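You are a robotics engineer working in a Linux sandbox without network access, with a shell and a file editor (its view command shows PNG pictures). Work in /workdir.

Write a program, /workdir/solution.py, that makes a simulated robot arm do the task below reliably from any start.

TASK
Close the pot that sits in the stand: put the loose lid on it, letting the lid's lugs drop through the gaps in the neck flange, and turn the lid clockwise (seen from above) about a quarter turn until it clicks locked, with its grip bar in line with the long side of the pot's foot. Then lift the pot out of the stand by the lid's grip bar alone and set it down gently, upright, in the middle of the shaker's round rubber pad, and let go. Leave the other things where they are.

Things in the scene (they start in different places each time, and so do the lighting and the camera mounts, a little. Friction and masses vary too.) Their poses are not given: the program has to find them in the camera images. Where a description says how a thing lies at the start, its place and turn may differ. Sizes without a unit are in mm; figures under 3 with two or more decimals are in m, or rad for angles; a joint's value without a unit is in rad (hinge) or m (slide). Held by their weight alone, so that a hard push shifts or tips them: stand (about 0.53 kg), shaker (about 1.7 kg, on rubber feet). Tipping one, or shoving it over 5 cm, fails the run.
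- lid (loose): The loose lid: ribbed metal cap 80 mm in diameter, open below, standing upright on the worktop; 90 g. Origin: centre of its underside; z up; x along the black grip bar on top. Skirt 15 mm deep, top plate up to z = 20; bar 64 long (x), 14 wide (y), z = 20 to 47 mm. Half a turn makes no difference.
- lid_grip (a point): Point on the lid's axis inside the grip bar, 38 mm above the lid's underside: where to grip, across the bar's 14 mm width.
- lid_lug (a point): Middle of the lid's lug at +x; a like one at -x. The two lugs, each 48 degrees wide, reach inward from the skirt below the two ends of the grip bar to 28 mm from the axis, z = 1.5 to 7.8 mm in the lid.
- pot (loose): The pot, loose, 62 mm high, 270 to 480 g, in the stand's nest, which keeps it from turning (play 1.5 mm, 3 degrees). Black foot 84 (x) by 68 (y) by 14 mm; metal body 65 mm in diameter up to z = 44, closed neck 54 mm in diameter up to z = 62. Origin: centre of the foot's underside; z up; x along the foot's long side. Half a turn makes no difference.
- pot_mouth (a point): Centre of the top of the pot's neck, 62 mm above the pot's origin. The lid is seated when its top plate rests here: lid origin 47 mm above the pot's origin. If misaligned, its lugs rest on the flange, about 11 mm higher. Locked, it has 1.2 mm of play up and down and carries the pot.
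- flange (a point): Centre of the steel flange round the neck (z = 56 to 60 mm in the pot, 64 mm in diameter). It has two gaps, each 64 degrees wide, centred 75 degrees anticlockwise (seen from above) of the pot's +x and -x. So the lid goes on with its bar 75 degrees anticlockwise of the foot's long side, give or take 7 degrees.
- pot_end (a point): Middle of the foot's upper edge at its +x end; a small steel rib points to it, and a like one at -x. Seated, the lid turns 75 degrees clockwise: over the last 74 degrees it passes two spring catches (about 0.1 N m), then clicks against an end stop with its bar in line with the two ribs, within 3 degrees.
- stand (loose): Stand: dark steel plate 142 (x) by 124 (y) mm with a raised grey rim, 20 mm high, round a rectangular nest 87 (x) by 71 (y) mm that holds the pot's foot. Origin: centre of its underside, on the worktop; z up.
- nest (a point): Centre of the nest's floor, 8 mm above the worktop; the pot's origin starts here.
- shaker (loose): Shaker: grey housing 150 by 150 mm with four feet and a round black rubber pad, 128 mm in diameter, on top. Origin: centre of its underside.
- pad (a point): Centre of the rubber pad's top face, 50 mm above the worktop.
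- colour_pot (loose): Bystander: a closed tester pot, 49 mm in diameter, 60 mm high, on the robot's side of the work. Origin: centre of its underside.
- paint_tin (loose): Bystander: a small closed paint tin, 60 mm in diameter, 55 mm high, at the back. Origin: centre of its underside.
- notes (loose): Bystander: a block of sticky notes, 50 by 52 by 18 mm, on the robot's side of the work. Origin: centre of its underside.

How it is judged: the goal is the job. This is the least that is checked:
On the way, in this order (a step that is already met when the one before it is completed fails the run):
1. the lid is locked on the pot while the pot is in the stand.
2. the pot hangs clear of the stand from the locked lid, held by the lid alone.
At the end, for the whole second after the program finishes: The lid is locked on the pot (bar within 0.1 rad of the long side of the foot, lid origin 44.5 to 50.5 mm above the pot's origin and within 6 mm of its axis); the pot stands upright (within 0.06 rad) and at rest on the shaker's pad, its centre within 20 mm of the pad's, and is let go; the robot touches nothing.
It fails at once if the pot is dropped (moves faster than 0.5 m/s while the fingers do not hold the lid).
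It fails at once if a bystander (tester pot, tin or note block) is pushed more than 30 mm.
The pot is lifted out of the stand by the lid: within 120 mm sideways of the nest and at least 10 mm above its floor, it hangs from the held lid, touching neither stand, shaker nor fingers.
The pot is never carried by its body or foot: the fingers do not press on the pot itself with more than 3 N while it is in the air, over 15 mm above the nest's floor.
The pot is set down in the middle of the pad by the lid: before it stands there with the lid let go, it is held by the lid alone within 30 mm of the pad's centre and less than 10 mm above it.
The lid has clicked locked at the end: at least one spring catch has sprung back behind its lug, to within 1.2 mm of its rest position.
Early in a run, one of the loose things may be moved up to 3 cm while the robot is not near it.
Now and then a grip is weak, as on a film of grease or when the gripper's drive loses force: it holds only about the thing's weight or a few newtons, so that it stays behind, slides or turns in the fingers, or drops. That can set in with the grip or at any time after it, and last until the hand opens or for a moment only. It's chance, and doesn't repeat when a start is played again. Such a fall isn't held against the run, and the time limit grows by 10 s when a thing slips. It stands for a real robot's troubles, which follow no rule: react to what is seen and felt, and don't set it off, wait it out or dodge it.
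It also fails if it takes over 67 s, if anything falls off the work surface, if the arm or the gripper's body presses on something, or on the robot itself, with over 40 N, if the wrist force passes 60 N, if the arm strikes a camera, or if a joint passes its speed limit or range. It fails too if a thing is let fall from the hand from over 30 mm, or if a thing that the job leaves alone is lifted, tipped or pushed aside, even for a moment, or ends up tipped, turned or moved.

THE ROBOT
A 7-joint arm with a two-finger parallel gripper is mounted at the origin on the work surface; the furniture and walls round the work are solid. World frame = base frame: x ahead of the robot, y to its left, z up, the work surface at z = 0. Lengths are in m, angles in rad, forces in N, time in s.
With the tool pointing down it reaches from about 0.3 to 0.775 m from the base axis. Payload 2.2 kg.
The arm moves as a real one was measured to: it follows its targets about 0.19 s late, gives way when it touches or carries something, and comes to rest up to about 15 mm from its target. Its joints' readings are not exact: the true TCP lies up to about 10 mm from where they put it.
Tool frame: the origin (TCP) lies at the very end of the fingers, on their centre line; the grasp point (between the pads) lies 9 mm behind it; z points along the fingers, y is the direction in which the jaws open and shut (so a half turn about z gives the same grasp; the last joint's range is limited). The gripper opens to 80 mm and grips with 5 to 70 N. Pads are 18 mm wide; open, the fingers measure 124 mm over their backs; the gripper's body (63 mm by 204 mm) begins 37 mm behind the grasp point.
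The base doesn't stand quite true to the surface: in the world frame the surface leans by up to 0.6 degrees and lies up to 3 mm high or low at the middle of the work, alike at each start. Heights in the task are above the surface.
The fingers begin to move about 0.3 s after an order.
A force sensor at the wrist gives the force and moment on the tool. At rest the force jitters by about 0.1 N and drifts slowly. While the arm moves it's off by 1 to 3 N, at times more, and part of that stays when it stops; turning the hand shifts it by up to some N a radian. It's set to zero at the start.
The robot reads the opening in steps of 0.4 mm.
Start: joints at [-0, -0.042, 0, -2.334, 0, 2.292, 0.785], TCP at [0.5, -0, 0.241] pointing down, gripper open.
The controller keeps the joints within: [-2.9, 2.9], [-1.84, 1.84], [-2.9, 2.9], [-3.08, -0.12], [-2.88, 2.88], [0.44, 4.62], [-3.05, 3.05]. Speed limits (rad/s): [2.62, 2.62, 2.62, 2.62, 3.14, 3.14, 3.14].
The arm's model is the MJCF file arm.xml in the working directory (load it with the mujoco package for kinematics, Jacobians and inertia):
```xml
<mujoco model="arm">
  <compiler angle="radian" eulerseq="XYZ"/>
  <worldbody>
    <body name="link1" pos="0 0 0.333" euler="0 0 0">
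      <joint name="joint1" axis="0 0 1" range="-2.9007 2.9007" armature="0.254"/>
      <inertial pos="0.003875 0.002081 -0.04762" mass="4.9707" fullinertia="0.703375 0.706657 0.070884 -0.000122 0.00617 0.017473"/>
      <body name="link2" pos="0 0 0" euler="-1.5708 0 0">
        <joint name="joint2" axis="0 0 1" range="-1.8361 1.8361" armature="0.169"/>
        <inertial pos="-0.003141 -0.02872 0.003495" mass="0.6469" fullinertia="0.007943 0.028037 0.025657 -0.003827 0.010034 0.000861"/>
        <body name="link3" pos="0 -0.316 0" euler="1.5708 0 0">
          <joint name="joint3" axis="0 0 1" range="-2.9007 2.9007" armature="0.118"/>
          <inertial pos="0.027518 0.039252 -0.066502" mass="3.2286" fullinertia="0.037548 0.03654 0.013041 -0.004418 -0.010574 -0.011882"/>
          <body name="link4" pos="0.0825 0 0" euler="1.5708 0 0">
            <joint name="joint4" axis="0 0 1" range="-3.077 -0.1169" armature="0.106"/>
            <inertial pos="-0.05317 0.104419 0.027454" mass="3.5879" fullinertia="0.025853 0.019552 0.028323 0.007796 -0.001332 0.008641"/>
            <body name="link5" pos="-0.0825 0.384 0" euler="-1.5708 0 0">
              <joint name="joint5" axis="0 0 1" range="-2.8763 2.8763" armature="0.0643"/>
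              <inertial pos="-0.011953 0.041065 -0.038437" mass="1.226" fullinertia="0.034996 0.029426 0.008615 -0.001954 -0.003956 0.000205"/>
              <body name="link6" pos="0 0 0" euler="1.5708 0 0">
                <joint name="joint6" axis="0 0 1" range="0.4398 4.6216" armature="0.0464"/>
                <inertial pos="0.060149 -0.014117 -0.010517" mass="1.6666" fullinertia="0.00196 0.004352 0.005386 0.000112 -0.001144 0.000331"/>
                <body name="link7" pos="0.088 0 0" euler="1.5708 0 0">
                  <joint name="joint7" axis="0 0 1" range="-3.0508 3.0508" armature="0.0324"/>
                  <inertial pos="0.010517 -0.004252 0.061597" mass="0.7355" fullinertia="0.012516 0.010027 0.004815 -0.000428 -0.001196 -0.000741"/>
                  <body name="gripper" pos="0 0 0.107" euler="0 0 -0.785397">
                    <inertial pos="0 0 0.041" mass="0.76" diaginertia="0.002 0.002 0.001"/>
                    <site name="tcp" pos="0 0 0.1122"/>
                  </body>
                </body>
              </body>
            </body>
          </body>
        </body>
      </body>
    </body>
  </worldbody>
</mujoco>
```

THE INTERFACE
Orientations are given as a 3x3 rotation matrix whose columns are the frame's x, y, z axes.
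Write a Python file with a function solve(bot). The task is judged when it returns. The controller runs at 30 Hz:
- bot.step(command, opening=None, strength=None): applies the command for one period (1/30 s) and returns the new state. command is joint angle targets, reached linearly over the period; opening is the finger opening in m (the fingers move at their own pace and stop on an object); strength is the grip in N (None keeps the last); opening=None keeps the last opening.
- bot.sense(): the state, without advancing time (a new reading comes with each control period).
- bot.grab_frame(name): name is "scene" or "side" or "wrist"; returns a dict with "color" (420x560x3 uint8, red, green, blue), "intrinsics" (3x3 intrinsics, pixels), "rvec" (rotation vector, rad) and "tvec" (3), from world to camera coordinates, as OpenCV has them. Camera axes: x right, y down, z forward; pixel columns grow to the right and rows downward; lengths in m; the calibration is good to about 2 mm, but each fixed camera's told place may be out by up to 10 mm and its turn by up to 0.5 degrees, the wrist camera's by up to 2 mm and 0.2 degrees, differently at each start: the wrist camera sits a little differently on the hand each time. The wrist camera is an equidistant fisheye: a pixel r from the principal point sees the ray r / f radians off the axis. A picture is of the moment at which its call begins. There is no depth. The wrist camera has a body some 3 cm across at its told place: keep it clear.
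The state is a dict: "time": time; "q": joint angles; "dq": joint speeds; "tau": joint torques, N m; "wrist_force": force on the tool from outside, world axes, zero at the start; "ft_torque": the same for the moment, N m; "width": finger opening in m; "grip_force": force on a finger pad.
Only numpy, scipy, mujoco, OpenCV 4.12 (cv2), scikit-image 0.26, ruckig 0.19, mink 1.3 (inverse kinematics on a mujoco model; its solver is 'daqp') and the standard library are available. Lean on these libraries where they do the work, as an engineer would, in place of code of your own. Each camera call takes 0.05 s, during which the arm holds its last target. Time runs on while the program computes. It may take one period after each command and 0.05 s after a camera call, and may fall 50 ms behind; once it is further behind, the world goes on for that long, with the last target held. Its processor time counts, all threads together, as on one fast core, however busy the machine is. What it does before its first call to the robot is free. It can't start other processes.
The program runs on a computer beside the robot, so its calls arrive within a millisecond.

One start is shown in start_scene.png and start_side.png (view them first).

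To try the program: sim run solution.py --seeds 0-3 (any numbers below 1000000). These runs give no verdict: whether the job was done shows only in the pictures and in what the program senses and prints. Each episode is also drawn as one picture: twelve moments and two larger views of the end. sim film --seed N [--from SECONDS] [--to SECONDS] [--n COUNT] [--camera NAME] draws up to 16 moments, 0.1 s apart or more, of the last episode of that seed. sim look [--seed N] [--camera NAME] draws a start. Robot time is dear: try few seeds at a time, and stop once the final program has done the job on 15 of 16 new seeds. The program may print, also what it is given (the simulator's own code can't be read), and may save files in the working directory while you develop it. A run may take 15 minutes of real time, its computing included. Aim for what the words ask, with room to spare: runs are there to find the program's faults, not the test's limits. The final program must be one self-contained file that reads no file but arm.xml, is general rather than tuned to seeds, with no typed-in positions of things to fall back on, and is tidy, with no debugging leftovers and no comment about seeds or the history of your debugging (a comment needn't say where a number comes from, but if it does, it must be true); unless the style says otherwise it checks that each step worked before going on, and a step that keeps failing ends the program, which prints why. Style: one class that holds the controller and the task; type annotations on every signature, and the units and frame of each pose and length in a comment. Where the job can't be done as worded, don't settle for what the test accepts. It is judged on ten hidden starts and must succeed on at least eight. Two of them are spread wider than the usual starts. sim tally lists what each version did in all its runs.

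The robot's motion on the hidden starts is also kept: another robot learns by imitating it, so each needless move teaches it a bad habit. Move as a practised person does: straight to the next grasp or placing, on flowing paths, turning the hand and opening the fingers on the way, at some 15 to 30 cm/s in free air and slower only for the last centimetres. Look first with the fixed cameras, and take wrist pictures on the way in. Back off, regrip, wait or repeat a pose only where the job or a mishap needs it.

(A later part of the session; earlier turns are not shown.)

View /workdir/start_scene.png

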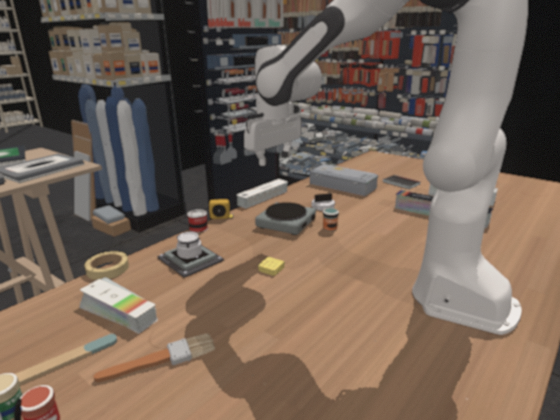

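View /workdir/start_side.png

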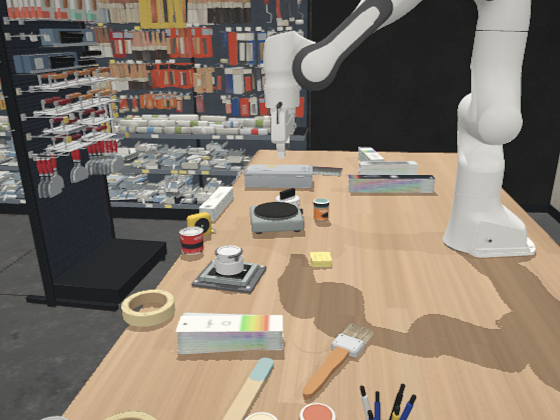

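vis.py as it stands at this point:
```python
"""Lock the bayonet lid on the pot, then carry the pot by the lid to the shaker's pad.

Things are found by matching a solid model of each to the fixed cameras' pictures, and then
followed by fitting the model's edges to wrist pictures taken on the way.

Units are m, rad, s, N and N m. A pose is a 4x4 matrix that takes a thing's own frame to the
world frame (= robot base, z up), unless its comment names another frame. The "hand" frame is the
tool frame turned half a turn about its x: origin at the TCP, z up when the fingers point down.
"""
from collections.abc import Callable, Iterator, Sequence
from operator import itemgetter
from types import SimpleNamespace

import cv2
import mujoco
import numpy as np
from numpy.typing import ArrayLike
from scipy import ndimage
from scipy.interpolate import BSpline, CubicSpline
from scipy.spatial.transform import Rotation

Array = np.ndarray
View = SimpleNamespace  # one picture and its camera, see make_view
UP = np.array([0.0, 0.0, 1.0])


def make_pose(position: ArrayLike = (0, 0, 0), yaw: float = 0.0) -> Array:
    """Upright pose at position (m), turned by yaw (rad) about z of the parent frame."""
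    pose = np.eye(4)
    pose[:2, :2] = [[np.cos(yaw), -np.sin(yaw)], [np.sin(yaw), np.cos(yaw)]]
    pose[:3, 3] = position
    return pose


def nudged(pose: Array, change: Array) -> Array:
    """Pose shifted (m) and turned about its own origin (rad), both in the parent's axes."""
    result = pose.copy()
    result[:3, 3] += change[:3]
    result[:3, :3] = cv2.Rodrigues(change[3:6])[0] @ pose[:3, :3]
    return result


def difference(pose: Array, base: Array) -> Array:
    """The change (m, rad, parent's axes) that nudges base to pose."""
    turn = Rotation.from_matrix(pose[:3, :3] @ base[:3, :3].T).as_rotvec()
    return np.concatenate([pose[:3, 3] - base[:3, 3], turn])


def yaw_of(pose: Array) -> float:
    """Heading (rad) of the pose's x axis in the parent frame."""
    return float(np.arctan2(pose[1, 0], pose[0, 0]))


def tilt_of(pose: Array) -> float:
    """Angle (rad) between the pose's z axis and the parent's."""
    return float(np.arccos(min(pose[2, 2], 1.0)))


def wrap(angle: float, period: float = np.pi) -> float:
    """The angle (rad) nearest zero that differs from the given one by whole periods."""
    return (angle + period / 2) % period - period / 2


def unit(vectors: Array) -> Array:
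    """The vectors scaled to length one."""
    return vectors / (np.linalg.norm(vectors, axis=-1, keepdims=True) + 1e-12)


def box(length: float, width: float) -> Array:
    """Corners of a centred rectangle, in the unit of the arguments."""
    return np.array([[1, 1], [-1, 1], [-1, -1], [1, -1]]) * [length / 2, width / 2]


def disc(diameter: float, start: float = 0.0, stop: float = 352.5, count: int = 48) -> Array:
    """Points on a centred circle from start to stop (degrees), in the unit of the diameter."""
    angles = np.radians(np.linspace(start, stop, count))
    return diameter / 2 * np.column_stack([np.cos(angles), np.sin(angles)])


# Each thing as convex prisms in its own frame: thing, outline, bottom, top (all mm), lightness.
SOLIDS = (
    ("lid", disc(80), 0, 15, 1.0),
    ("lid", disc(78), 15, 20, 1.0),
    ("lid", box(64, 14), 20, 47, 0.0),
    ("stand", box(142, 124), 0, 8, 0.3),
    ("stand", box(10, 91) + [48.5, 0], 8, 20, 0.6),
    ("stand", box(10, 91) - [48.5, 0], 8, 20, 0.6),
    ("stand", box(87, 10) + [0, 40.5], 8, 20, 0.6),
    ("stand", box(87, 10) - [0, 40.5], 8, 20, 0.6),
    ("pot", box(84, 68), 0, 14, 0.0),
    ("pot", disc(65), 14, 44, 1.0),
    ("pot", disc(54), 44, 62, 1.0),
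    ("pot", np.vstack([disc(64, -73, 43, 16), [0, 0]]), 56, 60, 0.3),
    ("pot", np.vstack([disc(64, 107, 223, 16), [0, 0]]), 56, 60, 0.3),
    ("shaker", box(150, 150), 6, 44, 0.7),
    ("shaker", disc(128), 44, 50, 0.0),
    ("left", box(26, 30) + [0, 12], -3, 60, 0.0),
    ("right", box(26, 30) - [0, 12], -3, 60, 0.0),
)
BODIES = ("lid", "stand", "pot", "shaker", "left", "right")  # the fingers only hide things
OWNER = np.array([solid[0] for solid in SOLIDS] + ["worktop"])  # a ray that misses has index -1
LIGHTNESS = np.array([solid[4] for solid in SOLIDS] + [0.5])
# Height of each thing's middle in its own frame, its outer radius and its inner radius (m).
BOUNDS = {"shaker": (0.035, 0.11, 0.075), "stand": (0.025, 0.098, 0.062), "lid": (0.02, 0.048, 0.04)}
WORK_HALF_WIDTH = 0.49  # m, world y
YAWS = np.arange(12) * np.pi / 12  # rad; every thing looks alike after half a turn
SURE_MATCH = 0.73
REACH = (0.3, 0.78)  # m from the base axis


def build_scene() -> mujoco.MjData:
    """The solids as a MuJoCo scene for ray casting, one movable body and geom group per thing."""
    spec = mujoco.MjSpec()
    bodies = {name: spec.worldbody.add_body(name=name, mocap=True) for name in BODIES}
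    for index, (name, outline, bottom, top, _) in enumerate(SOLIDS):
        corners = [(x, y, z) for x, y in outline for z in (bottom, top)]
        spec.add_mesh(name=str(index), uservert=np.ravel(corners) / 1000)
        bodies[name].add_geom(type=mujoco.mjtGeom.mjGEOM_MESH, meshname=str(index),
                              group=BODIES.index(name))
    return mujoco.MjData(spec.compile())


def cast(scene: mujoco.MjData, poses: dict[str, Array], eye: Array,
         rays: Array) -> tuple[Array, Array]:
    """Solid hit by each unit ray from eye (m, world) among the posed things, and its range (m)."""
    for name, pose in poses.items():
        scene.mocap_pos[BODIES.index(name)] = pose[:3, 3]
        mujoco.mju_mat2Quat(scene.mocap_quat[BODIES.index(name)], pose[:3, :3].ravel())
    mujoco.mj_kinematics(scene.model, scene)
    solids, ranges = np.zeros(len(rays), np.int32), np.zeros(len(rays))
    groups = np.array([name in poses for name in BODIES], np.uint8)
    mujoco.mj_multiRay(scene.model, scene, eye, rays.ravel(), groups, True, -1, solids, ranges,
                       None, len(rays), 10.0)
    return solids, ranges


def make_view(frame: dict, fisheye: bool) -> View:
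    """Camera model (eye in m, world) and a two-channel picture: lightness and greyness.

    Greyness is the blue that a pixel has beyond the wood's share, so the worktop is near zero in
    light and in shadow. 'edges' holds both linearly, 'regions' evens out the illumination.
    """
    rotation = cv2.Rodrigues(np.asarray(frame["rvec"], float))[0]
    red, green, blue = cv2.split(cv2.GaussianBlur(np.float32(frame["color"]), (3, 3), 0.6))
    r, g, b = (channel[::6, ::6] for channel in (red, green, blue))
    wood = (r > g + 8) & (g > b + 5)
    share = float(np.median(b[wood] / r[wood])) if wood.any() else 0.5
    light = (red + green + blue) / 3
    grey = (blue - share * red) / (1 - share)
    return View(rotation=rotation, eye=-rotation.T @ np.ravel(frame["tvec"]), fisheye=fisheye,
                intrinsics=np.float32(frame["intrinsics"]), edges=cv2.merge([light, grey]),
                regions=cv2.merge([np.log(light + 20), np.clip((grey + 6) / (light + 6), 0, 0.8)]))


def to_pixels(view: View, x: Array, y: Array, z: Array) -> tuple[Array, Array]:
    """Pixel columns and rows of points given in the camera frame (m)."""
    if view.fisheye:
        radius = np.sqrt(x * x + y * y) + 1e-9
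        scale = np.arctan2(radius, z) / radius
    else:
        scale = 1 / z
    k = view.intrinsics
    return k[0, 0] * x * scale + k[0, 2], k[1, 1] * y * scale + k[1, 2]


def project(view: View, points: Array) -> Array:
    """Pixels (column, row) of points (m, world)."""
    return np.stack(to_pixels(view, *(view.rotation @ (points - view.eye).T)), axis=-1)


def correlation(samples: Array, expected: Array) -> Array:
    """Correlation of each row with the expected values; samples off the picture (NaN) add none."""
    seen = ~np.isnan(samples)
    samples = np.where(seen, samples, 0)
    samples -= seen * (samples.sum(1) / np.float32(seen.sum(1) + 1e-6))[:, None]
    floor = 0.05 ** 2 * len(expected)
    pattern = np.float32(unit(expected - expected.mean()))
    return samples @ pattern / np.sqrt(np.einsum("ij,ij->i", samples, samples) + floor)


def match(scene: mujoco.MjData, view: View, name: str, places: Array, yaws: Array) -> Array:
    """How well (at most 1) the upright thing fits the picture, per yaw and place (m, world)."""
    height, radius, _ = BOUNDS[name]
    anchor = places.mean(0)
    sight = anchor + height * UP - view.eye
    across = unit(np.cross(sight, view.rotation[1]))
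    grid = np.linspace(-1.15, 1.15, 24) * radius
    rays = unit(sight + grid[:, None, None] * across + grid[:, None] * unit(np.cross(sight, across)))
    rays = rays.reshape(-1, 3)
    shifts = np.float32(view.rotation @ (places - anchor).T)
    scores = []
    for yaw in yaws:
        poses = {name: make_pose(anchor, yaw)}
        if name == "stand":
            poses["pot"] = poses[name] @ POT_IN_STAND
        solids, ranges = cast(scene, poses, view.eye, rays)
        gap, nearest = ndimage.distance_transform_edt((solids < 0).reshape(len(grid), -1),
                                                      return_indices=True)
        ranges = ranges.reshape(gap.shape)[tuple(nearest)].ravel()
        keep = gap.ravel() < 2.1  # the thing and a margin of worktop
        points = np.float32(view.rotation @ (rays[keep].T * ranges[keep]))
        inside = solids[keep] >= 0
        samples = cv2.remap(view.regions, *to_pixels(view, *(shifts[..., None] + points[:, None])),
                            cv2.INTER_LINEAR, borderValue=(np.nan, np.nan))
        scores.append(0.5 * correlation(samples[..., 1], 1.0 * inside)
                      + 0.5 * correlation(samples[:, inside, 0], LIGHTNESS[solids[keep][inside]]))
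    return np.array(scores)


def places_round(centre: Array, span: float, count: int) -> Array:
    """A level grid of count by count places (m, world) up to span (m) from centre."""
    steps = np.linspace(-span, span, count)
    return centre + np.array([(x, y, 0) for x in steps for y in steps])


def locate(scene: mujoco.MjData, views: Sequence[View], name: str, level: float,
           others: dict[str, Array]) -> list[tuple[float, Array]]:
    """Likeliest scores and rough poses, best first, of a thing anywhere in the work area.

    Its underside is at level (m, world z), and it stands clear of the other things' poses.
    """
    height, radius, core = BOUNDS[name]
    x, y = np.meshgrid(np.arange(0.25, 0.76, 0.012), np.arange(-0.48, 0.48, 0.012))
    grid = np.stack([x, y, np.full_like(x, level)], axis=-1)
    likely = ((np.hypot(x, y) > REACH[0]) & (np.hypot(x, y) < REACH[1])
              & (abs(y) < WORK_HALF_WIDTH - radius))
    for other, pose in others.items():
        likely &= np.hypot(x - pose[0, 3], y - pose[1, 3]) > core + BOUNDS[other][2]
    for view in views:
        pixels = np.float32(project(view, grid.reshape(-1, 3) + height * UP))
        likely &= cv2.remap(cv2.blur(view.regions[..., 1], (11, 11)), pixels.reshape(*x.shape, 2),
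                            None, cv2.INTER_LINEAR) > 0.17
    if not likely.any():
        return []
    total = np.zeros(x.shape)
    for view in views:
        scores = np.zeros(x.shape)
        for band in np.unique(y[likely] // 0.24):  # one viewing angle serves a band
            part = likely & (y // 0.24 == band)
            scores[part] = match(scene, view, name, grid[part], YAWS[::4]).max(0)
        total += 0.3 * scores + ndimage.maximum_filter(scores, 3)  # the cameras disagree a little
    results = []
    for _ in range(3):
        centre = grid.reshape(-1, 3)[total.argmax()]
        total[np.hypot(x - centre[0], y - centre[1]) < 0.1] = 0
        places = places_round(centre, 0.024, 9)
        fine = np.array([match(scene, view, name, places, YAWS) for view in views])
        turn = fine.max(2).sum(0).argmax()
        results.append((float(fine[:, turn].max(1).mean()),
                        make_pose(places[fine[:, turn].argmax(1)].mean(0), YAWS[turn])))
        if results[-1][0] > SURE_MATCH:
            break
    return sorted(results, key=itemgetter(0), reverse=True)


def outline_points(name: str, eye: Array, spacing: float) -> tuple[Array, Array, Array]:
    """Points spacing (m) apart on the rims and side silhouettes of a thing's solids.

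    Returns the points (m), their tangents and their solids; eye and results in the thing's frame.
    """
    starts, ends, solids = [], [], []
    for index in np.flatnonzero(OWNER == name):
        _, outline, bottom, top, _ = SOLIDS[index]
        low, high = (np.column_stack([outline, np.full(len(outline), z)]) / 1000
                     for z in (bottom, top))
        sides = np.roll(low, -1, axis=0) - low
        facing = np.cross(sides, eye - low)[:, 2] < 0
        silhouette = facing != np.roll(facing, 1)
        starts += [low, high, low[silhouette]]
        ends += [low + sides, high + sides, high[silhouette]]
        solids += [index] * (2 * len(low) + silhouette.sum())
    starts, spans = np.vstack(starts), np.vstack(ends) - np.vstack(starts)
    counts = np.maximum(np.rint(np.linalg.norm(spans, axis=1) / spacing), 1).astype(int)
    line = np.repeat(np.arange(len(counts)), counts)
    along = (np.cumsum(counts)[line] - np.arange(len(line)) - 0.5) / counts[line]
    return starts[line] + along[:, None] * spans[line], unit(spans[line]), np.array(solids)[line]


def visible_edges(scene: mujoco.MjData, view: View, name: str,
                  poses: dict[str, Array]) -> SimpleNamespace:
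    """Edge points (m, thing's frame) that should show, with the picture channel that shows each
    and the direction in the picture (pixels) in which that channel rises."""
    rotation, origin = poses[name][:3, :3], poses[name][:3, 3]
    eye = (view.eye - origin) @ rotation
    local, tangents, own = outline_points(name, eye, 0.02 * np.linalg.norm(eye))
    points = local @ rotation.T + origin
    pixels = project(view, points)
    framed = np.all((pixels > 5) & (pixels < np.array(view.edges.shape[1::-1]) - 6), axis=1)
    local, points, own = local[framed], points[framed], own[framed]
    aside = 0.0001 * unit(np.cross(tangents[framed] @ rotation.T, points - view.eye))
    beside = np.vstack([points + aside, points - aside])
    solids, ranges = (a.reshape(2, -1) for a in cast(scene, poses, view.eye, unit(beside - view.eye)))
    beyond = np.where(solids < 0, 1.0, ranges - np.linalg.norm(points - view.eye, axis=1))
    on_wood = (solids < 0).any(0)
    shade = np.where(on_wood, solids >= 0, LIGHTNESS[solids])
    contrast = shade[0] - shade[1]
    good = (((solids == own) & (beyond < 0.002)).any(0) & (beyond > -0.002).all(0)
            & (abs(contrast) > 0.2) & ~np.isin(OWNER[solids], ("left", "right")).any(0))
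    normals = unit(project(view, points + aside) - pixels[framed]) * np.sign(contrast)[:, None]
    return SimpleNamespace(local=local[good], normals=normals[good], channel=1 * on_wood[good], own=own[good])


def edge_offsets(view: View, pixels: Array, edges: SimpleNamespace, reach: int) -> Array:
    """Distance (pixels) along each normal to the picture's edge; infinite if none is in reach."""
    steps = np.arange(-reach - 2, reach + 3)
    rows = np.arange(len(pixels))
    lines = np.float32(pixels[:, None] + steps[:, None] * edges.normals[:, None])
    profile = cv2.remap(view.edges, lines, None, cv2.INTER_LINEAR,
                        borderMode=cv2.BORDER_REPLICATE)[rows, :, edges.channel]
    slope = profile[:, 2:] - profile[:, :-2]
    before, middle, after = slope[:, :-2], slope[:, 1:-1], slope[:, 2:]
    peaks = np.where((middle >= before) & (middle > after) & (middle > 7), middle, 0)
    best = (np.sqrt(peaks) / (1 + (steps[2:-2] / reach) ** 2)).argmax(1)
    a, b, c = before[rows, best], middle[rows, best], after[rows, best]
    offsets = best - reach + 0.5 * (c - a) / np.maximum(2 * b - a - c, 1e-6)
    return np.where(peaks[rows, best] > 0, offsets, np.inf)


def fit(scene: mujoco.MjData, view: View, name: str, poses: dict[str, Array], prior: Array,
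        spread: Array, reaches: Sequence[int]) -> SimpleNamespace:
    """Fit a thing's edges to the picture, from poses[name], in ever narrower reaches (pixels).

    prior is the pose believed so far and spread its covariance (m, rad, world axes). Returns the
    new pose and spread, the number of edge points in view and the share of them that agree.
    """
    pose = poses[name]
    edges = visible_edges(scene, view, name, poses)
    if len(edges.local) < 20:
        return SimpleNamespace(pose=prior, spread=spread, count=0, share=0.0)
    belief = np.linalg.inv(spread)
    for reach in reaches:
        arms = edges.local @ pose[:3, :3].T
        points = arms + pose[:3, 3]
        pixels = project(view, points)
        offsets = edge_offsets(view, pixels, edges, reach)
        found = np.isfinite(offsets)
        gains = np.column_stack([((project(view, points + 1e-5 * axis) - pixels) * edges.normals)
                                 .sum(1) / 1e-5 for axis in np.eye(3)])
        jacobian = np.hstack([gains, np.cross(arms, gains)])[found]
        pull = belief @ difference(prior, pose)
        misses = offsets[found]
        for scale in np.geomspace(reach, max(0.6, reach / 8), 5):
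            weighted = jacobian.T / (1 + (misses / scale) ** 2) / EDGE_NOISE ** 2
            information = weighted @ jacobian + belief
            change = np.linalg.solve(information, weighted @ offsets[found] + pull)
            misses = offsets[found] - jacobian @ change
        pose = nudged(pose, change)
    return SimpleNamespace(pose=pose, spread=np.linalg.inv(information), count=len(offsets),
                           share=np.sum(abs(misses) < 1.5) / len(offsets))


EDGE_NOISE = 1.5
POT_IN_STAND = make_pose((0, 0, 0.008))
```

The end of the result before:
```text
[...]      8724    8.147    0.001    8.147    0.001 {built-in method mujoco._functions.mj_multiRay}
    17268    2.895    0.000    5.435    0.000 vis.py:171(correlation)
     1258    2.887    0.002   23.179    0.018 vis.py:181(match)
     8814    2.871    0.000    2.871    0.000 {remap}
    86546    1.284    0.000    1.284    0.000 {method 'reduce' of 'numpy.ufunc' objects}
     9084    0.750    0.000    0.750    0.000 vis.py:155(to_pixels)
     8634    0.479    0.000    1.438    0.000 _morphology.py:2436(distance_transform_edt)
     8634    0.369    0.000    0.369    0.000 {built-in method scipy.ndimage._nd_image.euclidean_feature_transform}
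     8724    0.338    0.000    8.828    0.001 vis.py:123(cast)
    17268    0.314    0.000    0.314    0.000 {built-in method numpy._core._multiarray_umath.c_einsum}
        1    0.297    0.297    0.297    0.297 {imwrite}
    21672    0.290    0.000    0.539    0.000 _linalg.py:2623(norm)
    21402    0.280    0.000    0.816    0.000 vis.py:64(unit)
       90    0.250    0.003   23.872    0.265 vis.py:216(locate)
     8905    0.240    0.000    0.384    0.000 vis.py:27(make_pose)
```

```bash
cd /workdir; python - <<'E'
s=open('vis.py').read()
s=s.replace('{"shaker": (0.035, 0.11, 0.075), "stand": (0.025, 0.098, 0.062),','{"stand": (0.025, 0.098, 0.062), "shaker": (0.035, 0.11, 0.075),').replace("SURE_MATCH = 0.73","SURE_MATCH = 0.65")
s=s.replace("def outline_points",'''def search(scene: mujoco.MjData, view: View, name: str, guess: Array, span: float,
           turns: Sequence[float]) -> tuple[float, Array]:
    """Score and pose of the best match within span (m) of the guess, turned by one of turns."""
    places = places_round(guess[:3, 3], span, 13)
    yaws = yaw_of(guess) + np.array(turns)
    scores = match(scene, view, name, places, yaws)
    turn, place = np.unravel_index(scores.argmax(), scores.shape)
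    return float(scores.max()), make_pose(places[place], yaws[turn])


def outline_points''')
open('vis.py','w').write(s)
E
cat > t2.py <<'E'
from vis import *
import pickle,time,collections
np.set_printoptions(precision=1,suppress=True,linewidth=170)
sc=build_scene();loc=pickle.load(open('d/loc.pk','rb'));ims=[];res=collections.defaultdict(list)
def draw(im,v,n,P,c):
    e=visible_edges(sc,v,n,P);pts=e.local@P[n][:3,:3].T+P[n][:3,3];px=project(v,pts)
    if len(px)<2: return
    o=edge_offsets(v,px,e,4)
    for p,k in zip(px,o): cv2.circle(im,tuple(np.int32(p+.5)),1,c if abs(k)<1.5 else (0,0,255),-1)
    for l,p,pt,nn,k,ow,ch in zip(e.local,px,pts,e.normals,o,e.own,e.channel):
        ol=SOLIDS[ow][1]; tag=''
        if len(ol)==4:
            r=(l[:2]*1e3-ol.mean(0))/np.ptp(ol,axis=0);ax=abs(r).argmax();dr=np.eye(3)[ax]*np.sign(l[ax]);tag='xy'[ax]+str(round(abs(l[ax])*1e3,1))
        else: dr=unit(l*[1,1,0])
        g=(project(v,(pt+P[n][:3,:3]@dr*1e-3)[None])[0]-p)@nn; z=round(l[2]*1e3,1)
        if abs(g)>.5: res[(n,int(ow),tag,z if z in SOLIDS[ow][2:4] else -1,int(ch))].append(k/g)
def report():
  for k in sorted(res):
    a=np.array(res[k]);f=np.isfinite(a)
    if f.sum()>20: print(*k,len(a),round(f.mean(),2),np.percentile(a[f],[25,50,75]).round(2).tolist())
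if __name__=='__main__':
 for s in range(30):
  fr=[f[2] for f in pickle.load(open(f'd/p{s}.pk','rb'))[1][2:]] if s<4 else [pickle.load(open(f'd/s{s}.pk','rb'))['wrist']]
  for i,f in enumerate(fr):
    v=make_view(f,True);im=f['color'][...,::-1].copy();u=0
    for n in BOUNDS:
        g=loc[s][n][1];p=project(v,g[None,:3,3]+UP*.03)[0]
        if not(30<p[0]<530 and 20<p[1]<330): continue
        t=time.process_time();sco,g=search(sc,v,n,g,.045,[-.17,0,.17]);t1=time.process_time()
        P={n:g}
        if n=='stand':P['pot']=g@POT_IN_STAND
        S=np.diag([.01,.01,.007,.012,.012,.15])**2
        P[n]=fit(sc,v,n,P,g,S,[14,8]).pose
        if n=='stand':P['pot']=P[n]@POT_IN_STAND
        r=fit(sc,v,n,P,g,S,[5,3]);P[n]=r.pose;x=''
        if n=='stand':
            P['pot']=g=P[n]@POT_IN_STAND;r2=fit(sc,v,'pot',P,g,np.diag([.001,.001,.0002,.002,.002,.03])**2,[4,3]);P['pot']=r2.pose;x=(difference(r2.pose,g)*1e3,r2.count,round(r2.share,2).item())
        print(s,i,n,f'{sco:.2f} {r.count} {r.share:.2f}',r.pose[:3,3]*1e3,r.pose[:2,2]*1e3,f'{np.degrees(wrap(yaw_of(r.pose))):.1f} t {t1-t:.3f} {time.process_time()-t1:.3f}',*x)
        for k in P: draw(im,v,k,P,(0,255,0))
        u=1
    if u: ims.append(im)
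 report();ims=ims[::3][:12]
 cv2.imwrite('m.png',np.vstack([np.hstack(ims[i*3:i*3+3]) for i in range(4)]))
E
OMP_NUM_THREADS=1 python t2.py
```

View /workdir/m.png

```text
0 0 lid 0.78 58 0.95 [567.9 -68.4   1.9] [ 2.9 -1.3] 88.8 t 0.023 0.024
0 1 stand 0.74 109 0.66 [573.6 258.   -3.6] [-2.   4.5] -22.4 t 0.017 0.037 [-1.  -0.7 -0.   0.1 -0.3 -9.6] 104 0.9
0 1 lid 0.74 61 0.93 [569.2 -68.5   0.9] [ 2.3 -1.3] -90.0 t 0.023 0.021
0 2 stand 0.75 103 0.89 [575.1 255.9  -1.2] [-8.9 -3.3] -22.5 t 0.017 0.031 [  0.4   1.1   0.   -0.2   0.3 -17.8] 82 0.74
0 3 stand 0.76 89 0.89 [573.8 256.3  -3.2] [-7.1  1.8] -22.2 t 0.011 0.022 [ 0.1  0.2  0.  -0.4  0.3  3.7] 84 0.75
0 4 shaker 0.73 68 0.74 [ 538.5 -303.1   -6.3] [-6.6 -3. ] 6.8 t 0.011 0.010
0 4 lid 0.79 61 0.97 [577.2 -55.3   0.4] [-5.3 -2.3] -88.6 t 0.015 0.015
0 5 shaker 0.78 82 0.76 [ 537.4 -299.8   -7. ] [-4.7  2.1] 6.5 t 0.011 0.011
0 5 lid 0.65 53 0.89 [575.7 -54.9   1.8] [-4.8  0.1] -90.0 t 0.017 0.016
0 6 shaker 0.85 116 0.63 [ 534.2 -289.9   -6.8] [11.8 -6.2] 6.4 t 0.018 0.014
1 0 stand 0.68 79 0.65 [ 425.3 -265.5   -3.2] [-3.4  0.8] 20.4 t 0.012 0.025 [-0.1  1.5 -0.  -0.3 -0.  -7.3] 59 0.92
1 0 lid 0.73 36 1.00 [618.1  47.5  -1.3] [ 0.4 -3.1] -22.6 t 0.018 0.016
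1 1 shaker 0.83 129 0.70 [439.9 259.9 -19.1] [-1.3 14.7] -2.6 t 0.013 0.016
1 2 shaker 0.90 146 0.73 [445.  253.4 -13.5] [-5.2  1.4] -2.7 t 0.016 0.017
1 3 shaker 0.88 145 0.72 [442.9 253.5 -14.1] [-14.   -0.2] -2.7 t 0.015 0.014
1 3 lid 0.81 53 0.89 [621.1  46.8  -0.2] [4.  2.2] -25.4 t 0.016 0.014
1 5 stand 0.63 107 0.70 [ 424.3 -263.7   -2.7] [-0. -1.] 20.4 t 0.011 0.030 [ 0.2  1.  -0.  -0.2  0.1 -8.1] 98 0.65
1 6 stand 0.63 152 0.70 [ 422.9 -258.8   -1.1] [-4.4  1.8] 20.4 t 0.013 0.032 [  0.4   0.7  -0.   -0.5   0.2 -12.7] 103 0.85
2 0 stand 0.80 155 0.76 [514.3  73.3  -5. ] [1.6 2.3] -18.8 t 0.015 0.030 [-0.4  0.9  0.  -0.2 -0.1  2.7] 92 0.84
2 0 shaker 0.58 62 0.50 [ 558.1 -258.    -8.2] [0.4 2.9] 74.0 t 0.016 0.012
2 1 stand 0.81 151 0.69 [515.5  74.4  -2.2] [-3.   4.5] -18.9 t 0.013 0.032 [-0.1  0.6  0.  -0.2 -0.1  3.3] 121 0.67
2 2 stand 0.79 128 0.75 [517.8  72.   -0. ] [-4.2 -0.6] -18.9 t 0.015 0.033 [ 0.2  1.2 -0.  -0.3  0.   2.2] 103 0.85
2 3 stand 0.80 142 0.75 [517.5  70.9  -2. ] [ 0.1 -1.7] -18.8 t 0.015 0.031 [-0.4  0.8  0.  -0.2 -0.2 -3.9] 104 0.83
2 4 stand 0.73 146 0.73 [515.   72.8  -3.4] [-0.6 -4.1] -18.9 t 0.011 0.024 [-0.6  1.5  0.  -0.4 -0.1  1.7] 108 0.62
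2 4 shaker 0.75 57 0.70 [ 567.2 -239.1  -12.2] [-4.5 -5. ] 76.8 t 0.011 0.010
2 5 stand 0.68 111 0.83 [514.   73.   -5.8] [0.9 2.2] -18.8 t 0.011 0.024 [-0.6  0.7  0.1 -0.3 -0.1  6.5] 89 0.85
2 5 shaker 0.85 107 0.69 [ 568.3 -234.7   -7.9] [2.7 4.7] 76.7 t 0.012 0.011
2 6 shaker 0.75 91 0.59 [ 567.3 -226.2  -11.7] [-0.8  1.8] 77.0 t 0.012 0.010
3 0 lid 0.88 72 0.89 [445.1   7.2  -0.6] [2. 3.] -64.4 t 0.022 0.019
3 1 shaker 0.81 130 0.71 [548.4 249.6 -10.3] [-14.1   0.2] 80.1 t 0.018 0.019
3 1 lid 0.80 74 0.85 [446.1   7.3  -0.5] [0.7 2.1] -69.1 t 0.022 0.023
3 2 shaker 0.72 97 0.59 [549.9 245.2 -11. ] [-0.2  1. ] 80.2 t 0.018 0.014
3 3 shaker 0.73 101 0.62 [549.  245.  -11.3] [-0.1  3.8] 80.3 t 0.018 0.017
3 3 lid 0.81 72 0.88 [447.2   5.8  -0.9] [ 2.8 -0.5] -69.6 t 0.021 0.022
3 4 lid 0.81 78 0.85 [424.4   8.2  -1.2] [1.  2.3] -63.8 t 0.021 0.021
3 5 lid 0.83 74 0.81 [423.5   8.7  -1.5] [-0.   2.9] -63.4 t 0.022 0.023
3 6 stand 0.73 114 0.82 [ 559.  -344.1   -0.5] [-4.5  8.4] 3.7 t 0.026 0.041 [ 1.2 -0.1  0.  -0.   0.3  7.9] 103 0.75
4 0 stand 0.80 122 0.82 [559.5 -44.6  -2.7] [ 1.1 -1.3] -19.3 t 0.017 0.038 [-0.4  1.1  0.   0.1 -0.1 -3.2] 121 0.72
4 0 shaker 0.73 70 0.80 [ 568.2 -227.8  -10.3] [1.1 8.3] -9.4 t 0.018 0.016
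5 0 stand 0.70 107 0.73 [468.4 222.1 -11.3] [-2.3  4.5] -10.2 t 0.016 0.038 [-0.1  0.1  0.  -0.1  0.2 -7.8] 91 0.84
5 0 shaker 0.78 97 0.62 [580.2 -54.3 -11.1] [-2.4  0.8] -13.1 t 0.018 0.016
6 0 shaker 0.92 136 0.68 [430.4  28.6 -12.8] [-7.  -0.3] -4.9 t 0.017 0.017
6 0 lid 0.85 73 0.82 [ 602.1 -170.1    1.2] [2.  1.1] -18.6 t 0.022 0.023
7 0 shaker 0.81 124 0.72 [ 407.1 -194.5  -13.1] [-8.9 -3.2] 9.4 t 0.017 0.017
7 0 lid 0.67 42 0.95 [607.5 -57.2  -1.5] [-1.7 -0.4] -89.4 t 0.023 0.020
8 0 stand 0.75 123 0.80 [425.5 134.   -8.3] [-0.1  7.9] 12.9 t 0.015 0.029 [-0.3 -0.2  0.  -0.   0.1 -3.2] 82 0.88
9 0 lid 0.89 73 0.86 [ 508.9 -129.    -0.7] [-3.6  3.8] -38.3 t 0.023 0.024
10 0 lid 0.78 73 0.85 [ 531.3 -109.2   -0.2] [-3.6  3. ] 18.1 t 0.023 0.023
11 0 stand 0.83 133 0.86 [ 478.7 -127.7   -1.1] [ 2.3 -4. ] -21.8 t 0.017 0.041 [-0.7  1.3 -0.  -0.5 -0.2 -1.9] 93 0.91
11 0 shaker 0.80 113 0.70 [473.4 212.  -10.7] [-2.7  2.7] 79.3 t 0.017 0.018
12 0 shaker 0.77 79 0.68 [ 457.3 -246.5   -5.9] [-4.5  3. ] 78.7 t 0.016 0.017
12 0 lid 0.85 73 0.82 [458.  -69.6   0.6] [ 1.8 -1.7] 86.9 t 0.022 0.022
13 0 stand 0.70 105 0.57 [582.6 212.3  -4.7] [1.  7.3] -11.1 t 0.017 0.036 [ -1.   -0.7  -0.    0.   -0.1 -19. ] 91 0.81
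13 0 lid 0.84 70 0.89 [594.2 -97.    2.3] [6.8 3.3] -55.7 t 0.022 0.022
14 0 lid 0.72 72 0.92 [498.   60.8  -1. ] [-2.  -0.7] 20.3 t 0.021 0.022
15 0 stand 0.78 155 0.86 [509.8 -59.7  -0.8] [8.6 4.9] -21.2 t 0.016 0.042 [-1.2  0.2  0.  -0.1 -0.   8.9] 91 0.88
16 0 lid 0.76 72 0.86 [470.4 102.5  -3.6] [-2.3  0.3] -5.0 t 0.019 0.020
17 0 stand 0.75 116 0.76 [577.7   6.7   0.9] [-5.6 -2.1] -6.3 t 0.015 0.029 [-0.4  1.8 -0.  -0.3 -0.   8. ] 120 0.76
17 0 shaker 0.75 88 0.75 [577.6 195.2  -8.6] [ 0.3 -3.9] 3.0 t 0.014 0.013
18 0 stand 0.82 142 0.81 [504.2 -58.4  -0.1] [-7.2  4.2] -19.4 t 0.014 0.033 [-0.1  0.1 -0.  -0.1 -0.   8.9] 89 0.97
18 0 shaker 0.83 136 0.66 [435.9 138.7 -16.6] [2.  5.9] 2.0 t 0.018 0.019
19 0 stand 0.70 103 0.79 [ 446.  -227.3   -0.8] [-2.9 -3. ] -20.7 t 0.016 0.039 [ 0.1  2.5 -0.1 -0.4  0.1  8.8] 82 0.83
19 0 shaker 0.80 123 0.71 [537.6 193.  -11.3] [-6.5 -7.2] 0.9 t 0.018 0.017
19 0 lid 0.76 72 0.96 [587.7   6.5   2.6] [2.5 0.3] -65.3 t 0.015 0.015
20 0 stand 0.69 99 0.91 [597.4 -89.7  -1.1] [-6.6  7.4] 1.5 t 0.016 0.030 [ 0.9 -0.   0.  -0.1  0.3  4.8] 84 0.76
21 0 shaker 0.91 136 0.75 [455.8 -78.4 -12.4] [-6.9  1.3] 78.7 t 0.015 0.014
22 0 stand 0.72 103 0.67 [409.5 205.1 -10.3] [-1.2  6.6] 7.0 t 0.015 0.037 [ 0.  -1.  -0.   0.   0.1 -7.4] 92 0.86
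22 0 shaker 0.74 89 0.58 [591.   26.7 -12.7] [-1.3  0.2] 9.6 t 0.018 0.016
22 0 lid 0.73 50 0.92 [ 634.  -208.3   -0. ] [-2.2 -1. ] 88.5 t 0.021 0.019
23 0 stand 0.80 140 0.74 [519.2  17.9  -0.3] [-3.5  1.6] -17.8 t 0.015 0.031 [  0.1   0.8   0.   -0.2  -0.2 -10.6] 118 0.76
23 0 shaker 0.91 108 0.70 [ 469.4 -161.   -11.5] [ 0.1 -2.3] -8.5 t 0.018 0.015
23 0 lid 0.85 67 0.84 [505.2 188.8  -2.4] [-1.  2.] -33.9 t 0.018 0.021
24 0 stand 0.81 124 0.84 [ 497.8 -109.4   -3.2] [2.9 0.6] 0.1 t 0.015 0.030 [-1.   0.3  0.  -0.2 -0.2 -5.5] 85 0.93
25 0 stand 0.78 117 0.83 [468.5 185.3  -6.8] [7.3 7.3] -6.0 t 0.014 0.031 [-1.2 -0.7  0.   0.1 -0.4  1.1] 86 0.81
25 0 lid 0.87 71 0.90 [ 403.8 -134.9   -1.2] [-0.5  0.6] -35.7 t 0.019 0.018
26 0 stand 0.57 79 0.71 [ 500.  -262.7   -0.7] [-1.  1.] 9.5 t 0.014 0.022 [-0.7  1.8 -0.  -0.3 -0.   1.6] 39 0.85
26 0 lid 0.78 65 0.89 [591.4  67.1   0. ] [ 4.9 -1.3] 60.2 t 0.020 0.018
27 0 stand 0.72 115 0.81 [ 582.2 -142.3   -1.5] [-7.5 -3.8] -7.8 t 0.017 0.038 [ 0.6  1.  -0.  -0.3  0.2 22.8] 104 0.73
28 0 lid 0.82 72 0.86 [543.2 -71.1  -1.1] [-4.8  4.1] 34.8 t 0.022 0.022
29 0 stand 0.85 121 0.86 [ 491.8 -119.6   -0.8] [-1.6 -1.6] -10.7 t 0.014 0.032 [-0.5  0.7  0.  -0.3 -0.2  8. ] 101 0.88
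29 0 shaker 0.67 62 0.71 [ 433.5 -290.9   -7. ] [-7.4  0.5] -3.5 t 0.015 0.012
lid 0  0.0 1 349 1.0 [-0.18, -0.01, 0.19]
lid 0  15.0 1 237 1.0 [0.04, 0.4, 0.75]
lid 1  20.0 1 405 1.0 [-0.12, 0.05, 0.27]
lid 2 x32.0 -1 0 120 1.0 [-0.98, -0.69, -0.39]
lid 2 x32.0 20.0 0 38 1.0 [-0.89, -0.54, -0.32]
lid 2 x32.0 47.0 1 37 0.89 [-2.63, -2.43, -1.9]
lid 2 y7.0 20.0 0 165 1.0 [-1.61, -0.79, -0.24]
lid 2 y7.0 47.0 0 214 1.0 [-1.21, -0.52, -0.13]
lid 2 y7.0 47.0 1 25 0.84 [-2.84, -1.7, -0.45]
pot 8 x42.0 -1 0 49 1.0 [0.61, 2.31, 3.2]
pot 8 x42.0 0.0 0 66 1.0 [1.01, 1.18, 1.41]
pot 8 x42.0 14.0 0 255 1.0 [0.57, 1.21, 1.89]
pot 8 y34.0 14.0 0 163 1.0 [0.64, 1.54, 1.98]
pot 9  -1 0 23 0.96 [-0.07, 0.27, 0.61]
pot 9  14.0 0 477 0.99 [-0.12, 0.08, 0.3]
pot 9  44.0 0 188 0.92 [-0.77, -0.36, 0.01]
pot 10  62.0 0 638 0.98 [-0.18, -0.01, 0.2]
pot 10  62.0 1 97 1.0 [-0.05, 0.15, 0.65]
pot 11  56.0 0 118 0.85 [0.19, 0.54, 1.02]
pot 11  60.0 0 213 0.92 [0.08, 0.31, 0.54]
pot 11  60.0 1 33 1.0 [-0.95, -0.24, 0.07]
pot 12  56.0 0 154 0.88 [0.01, 0.21, 0.66]
pot 12  60.0 0 116 0.85 [-0.04, 0.2, 0.41]
pot 12  60.0 1 63 0.83 [-1.07, -0.13, 0.07]
shaker 13 x75.0 -1 1 118 0.98 [-0.72, -0.07, 0.78]
shaker 13 x75.0 6.0 1 254 0.96 [-0.22, -0.08, 0.04]
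shaker 13 x75.0 44.0 1 501 0.98 [-0.78, -0.16, -0.0]
shaker 13 y75.0 6.0 1 214 1.0 [-0.3, -0.1, 0.02]
shaker 13 y75.0 44.0 1 542 0.96 [-0.44, -0.08, 0.17]
shaker 14  44.0 0 341 0.98 [-0.22, 0.28, 1.15]
shaker 14  50.0 0 654 0.63 [1.3, 2.86, 3.72]
stand 3 x71.0 0.0 1 131 1.0 [-0.17, -0.01, 0.09]
stand 3 x71.0 8.0 1 677 1.0 [-0.45, -0.21, -0.06]
stand 3 y62.0 0.0 1 380 1.0 [-0.3, -0.09, 0.09]
stand 3 y62.0 8.0 1 578 1.0 [-0.61, -0.19, -0.05]
stand 4 x43.5 20.0 0 62 0.98 [0.7, 1.5, 1.95]
stand 4 x53.5 -1 0 23 1.0 [0.25, 1.2, 2.71]
stand 4 x53.5 8.0 0 85 0.99 [-1.23, -0.47, -0.15]
stand 4 x53.5 20.0 0 241 0.98 [1.09, 1.4, 1.68]
stand 4 y45.5 8.0 0 21 1.0 [-1.34, -0.65, -0.0]
stand 4 y45.5 20.0 0 42 0.95 [1.07, 1.5, 2.03]
stand 5 x43.5 8.0 0 47 0.98 [1.0, 1.61, 1.8]
stand 5 x43.5 20.0 0 116 1.0 [-0.06, 0.2, 0.45]
stand 5 x53.5 -1 0 25 1.0 [0.36, 0.88, 2.33]
stand 5 x53.5 8.0 0 39 1.0 [-0.94, 0.05, 0.14]
stand 5 x53.5 20.0 0 201 0.99 [0.69, 0.94, 1.23]
stand 5 y45.5 8.0 0 23 1.0 [-1.5, -0.81, 0.08]
stand 5 y45.5 20.0 0 31 1.0 [1.21, 1.62, 1.98]
stand 6 y35.5 8.0 0 35 1.0 [0.4, 0.71, 1.44]
stand 6 y35.5 20.0 0 131 1.0 [0.2, 1.24, 2.37]
stand 6 y45.5 8.0 0 125 1.0 [-1.83, -0.69, 0.01]
stand 6 y45.5 20.0 0 145 0.97 [1.2, 1.55, 1.85]
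stand 7 y35.5 20.0 0 131 1.0 [0.62, 1.74, 2.29]
stand 7 y45.5 8.0 0 117 1.0 [-1.31, -0.51, -0.05]
stand 7 y45.5 20.0 0 122 0.97 [1.26, 1.97, 2.24]
```

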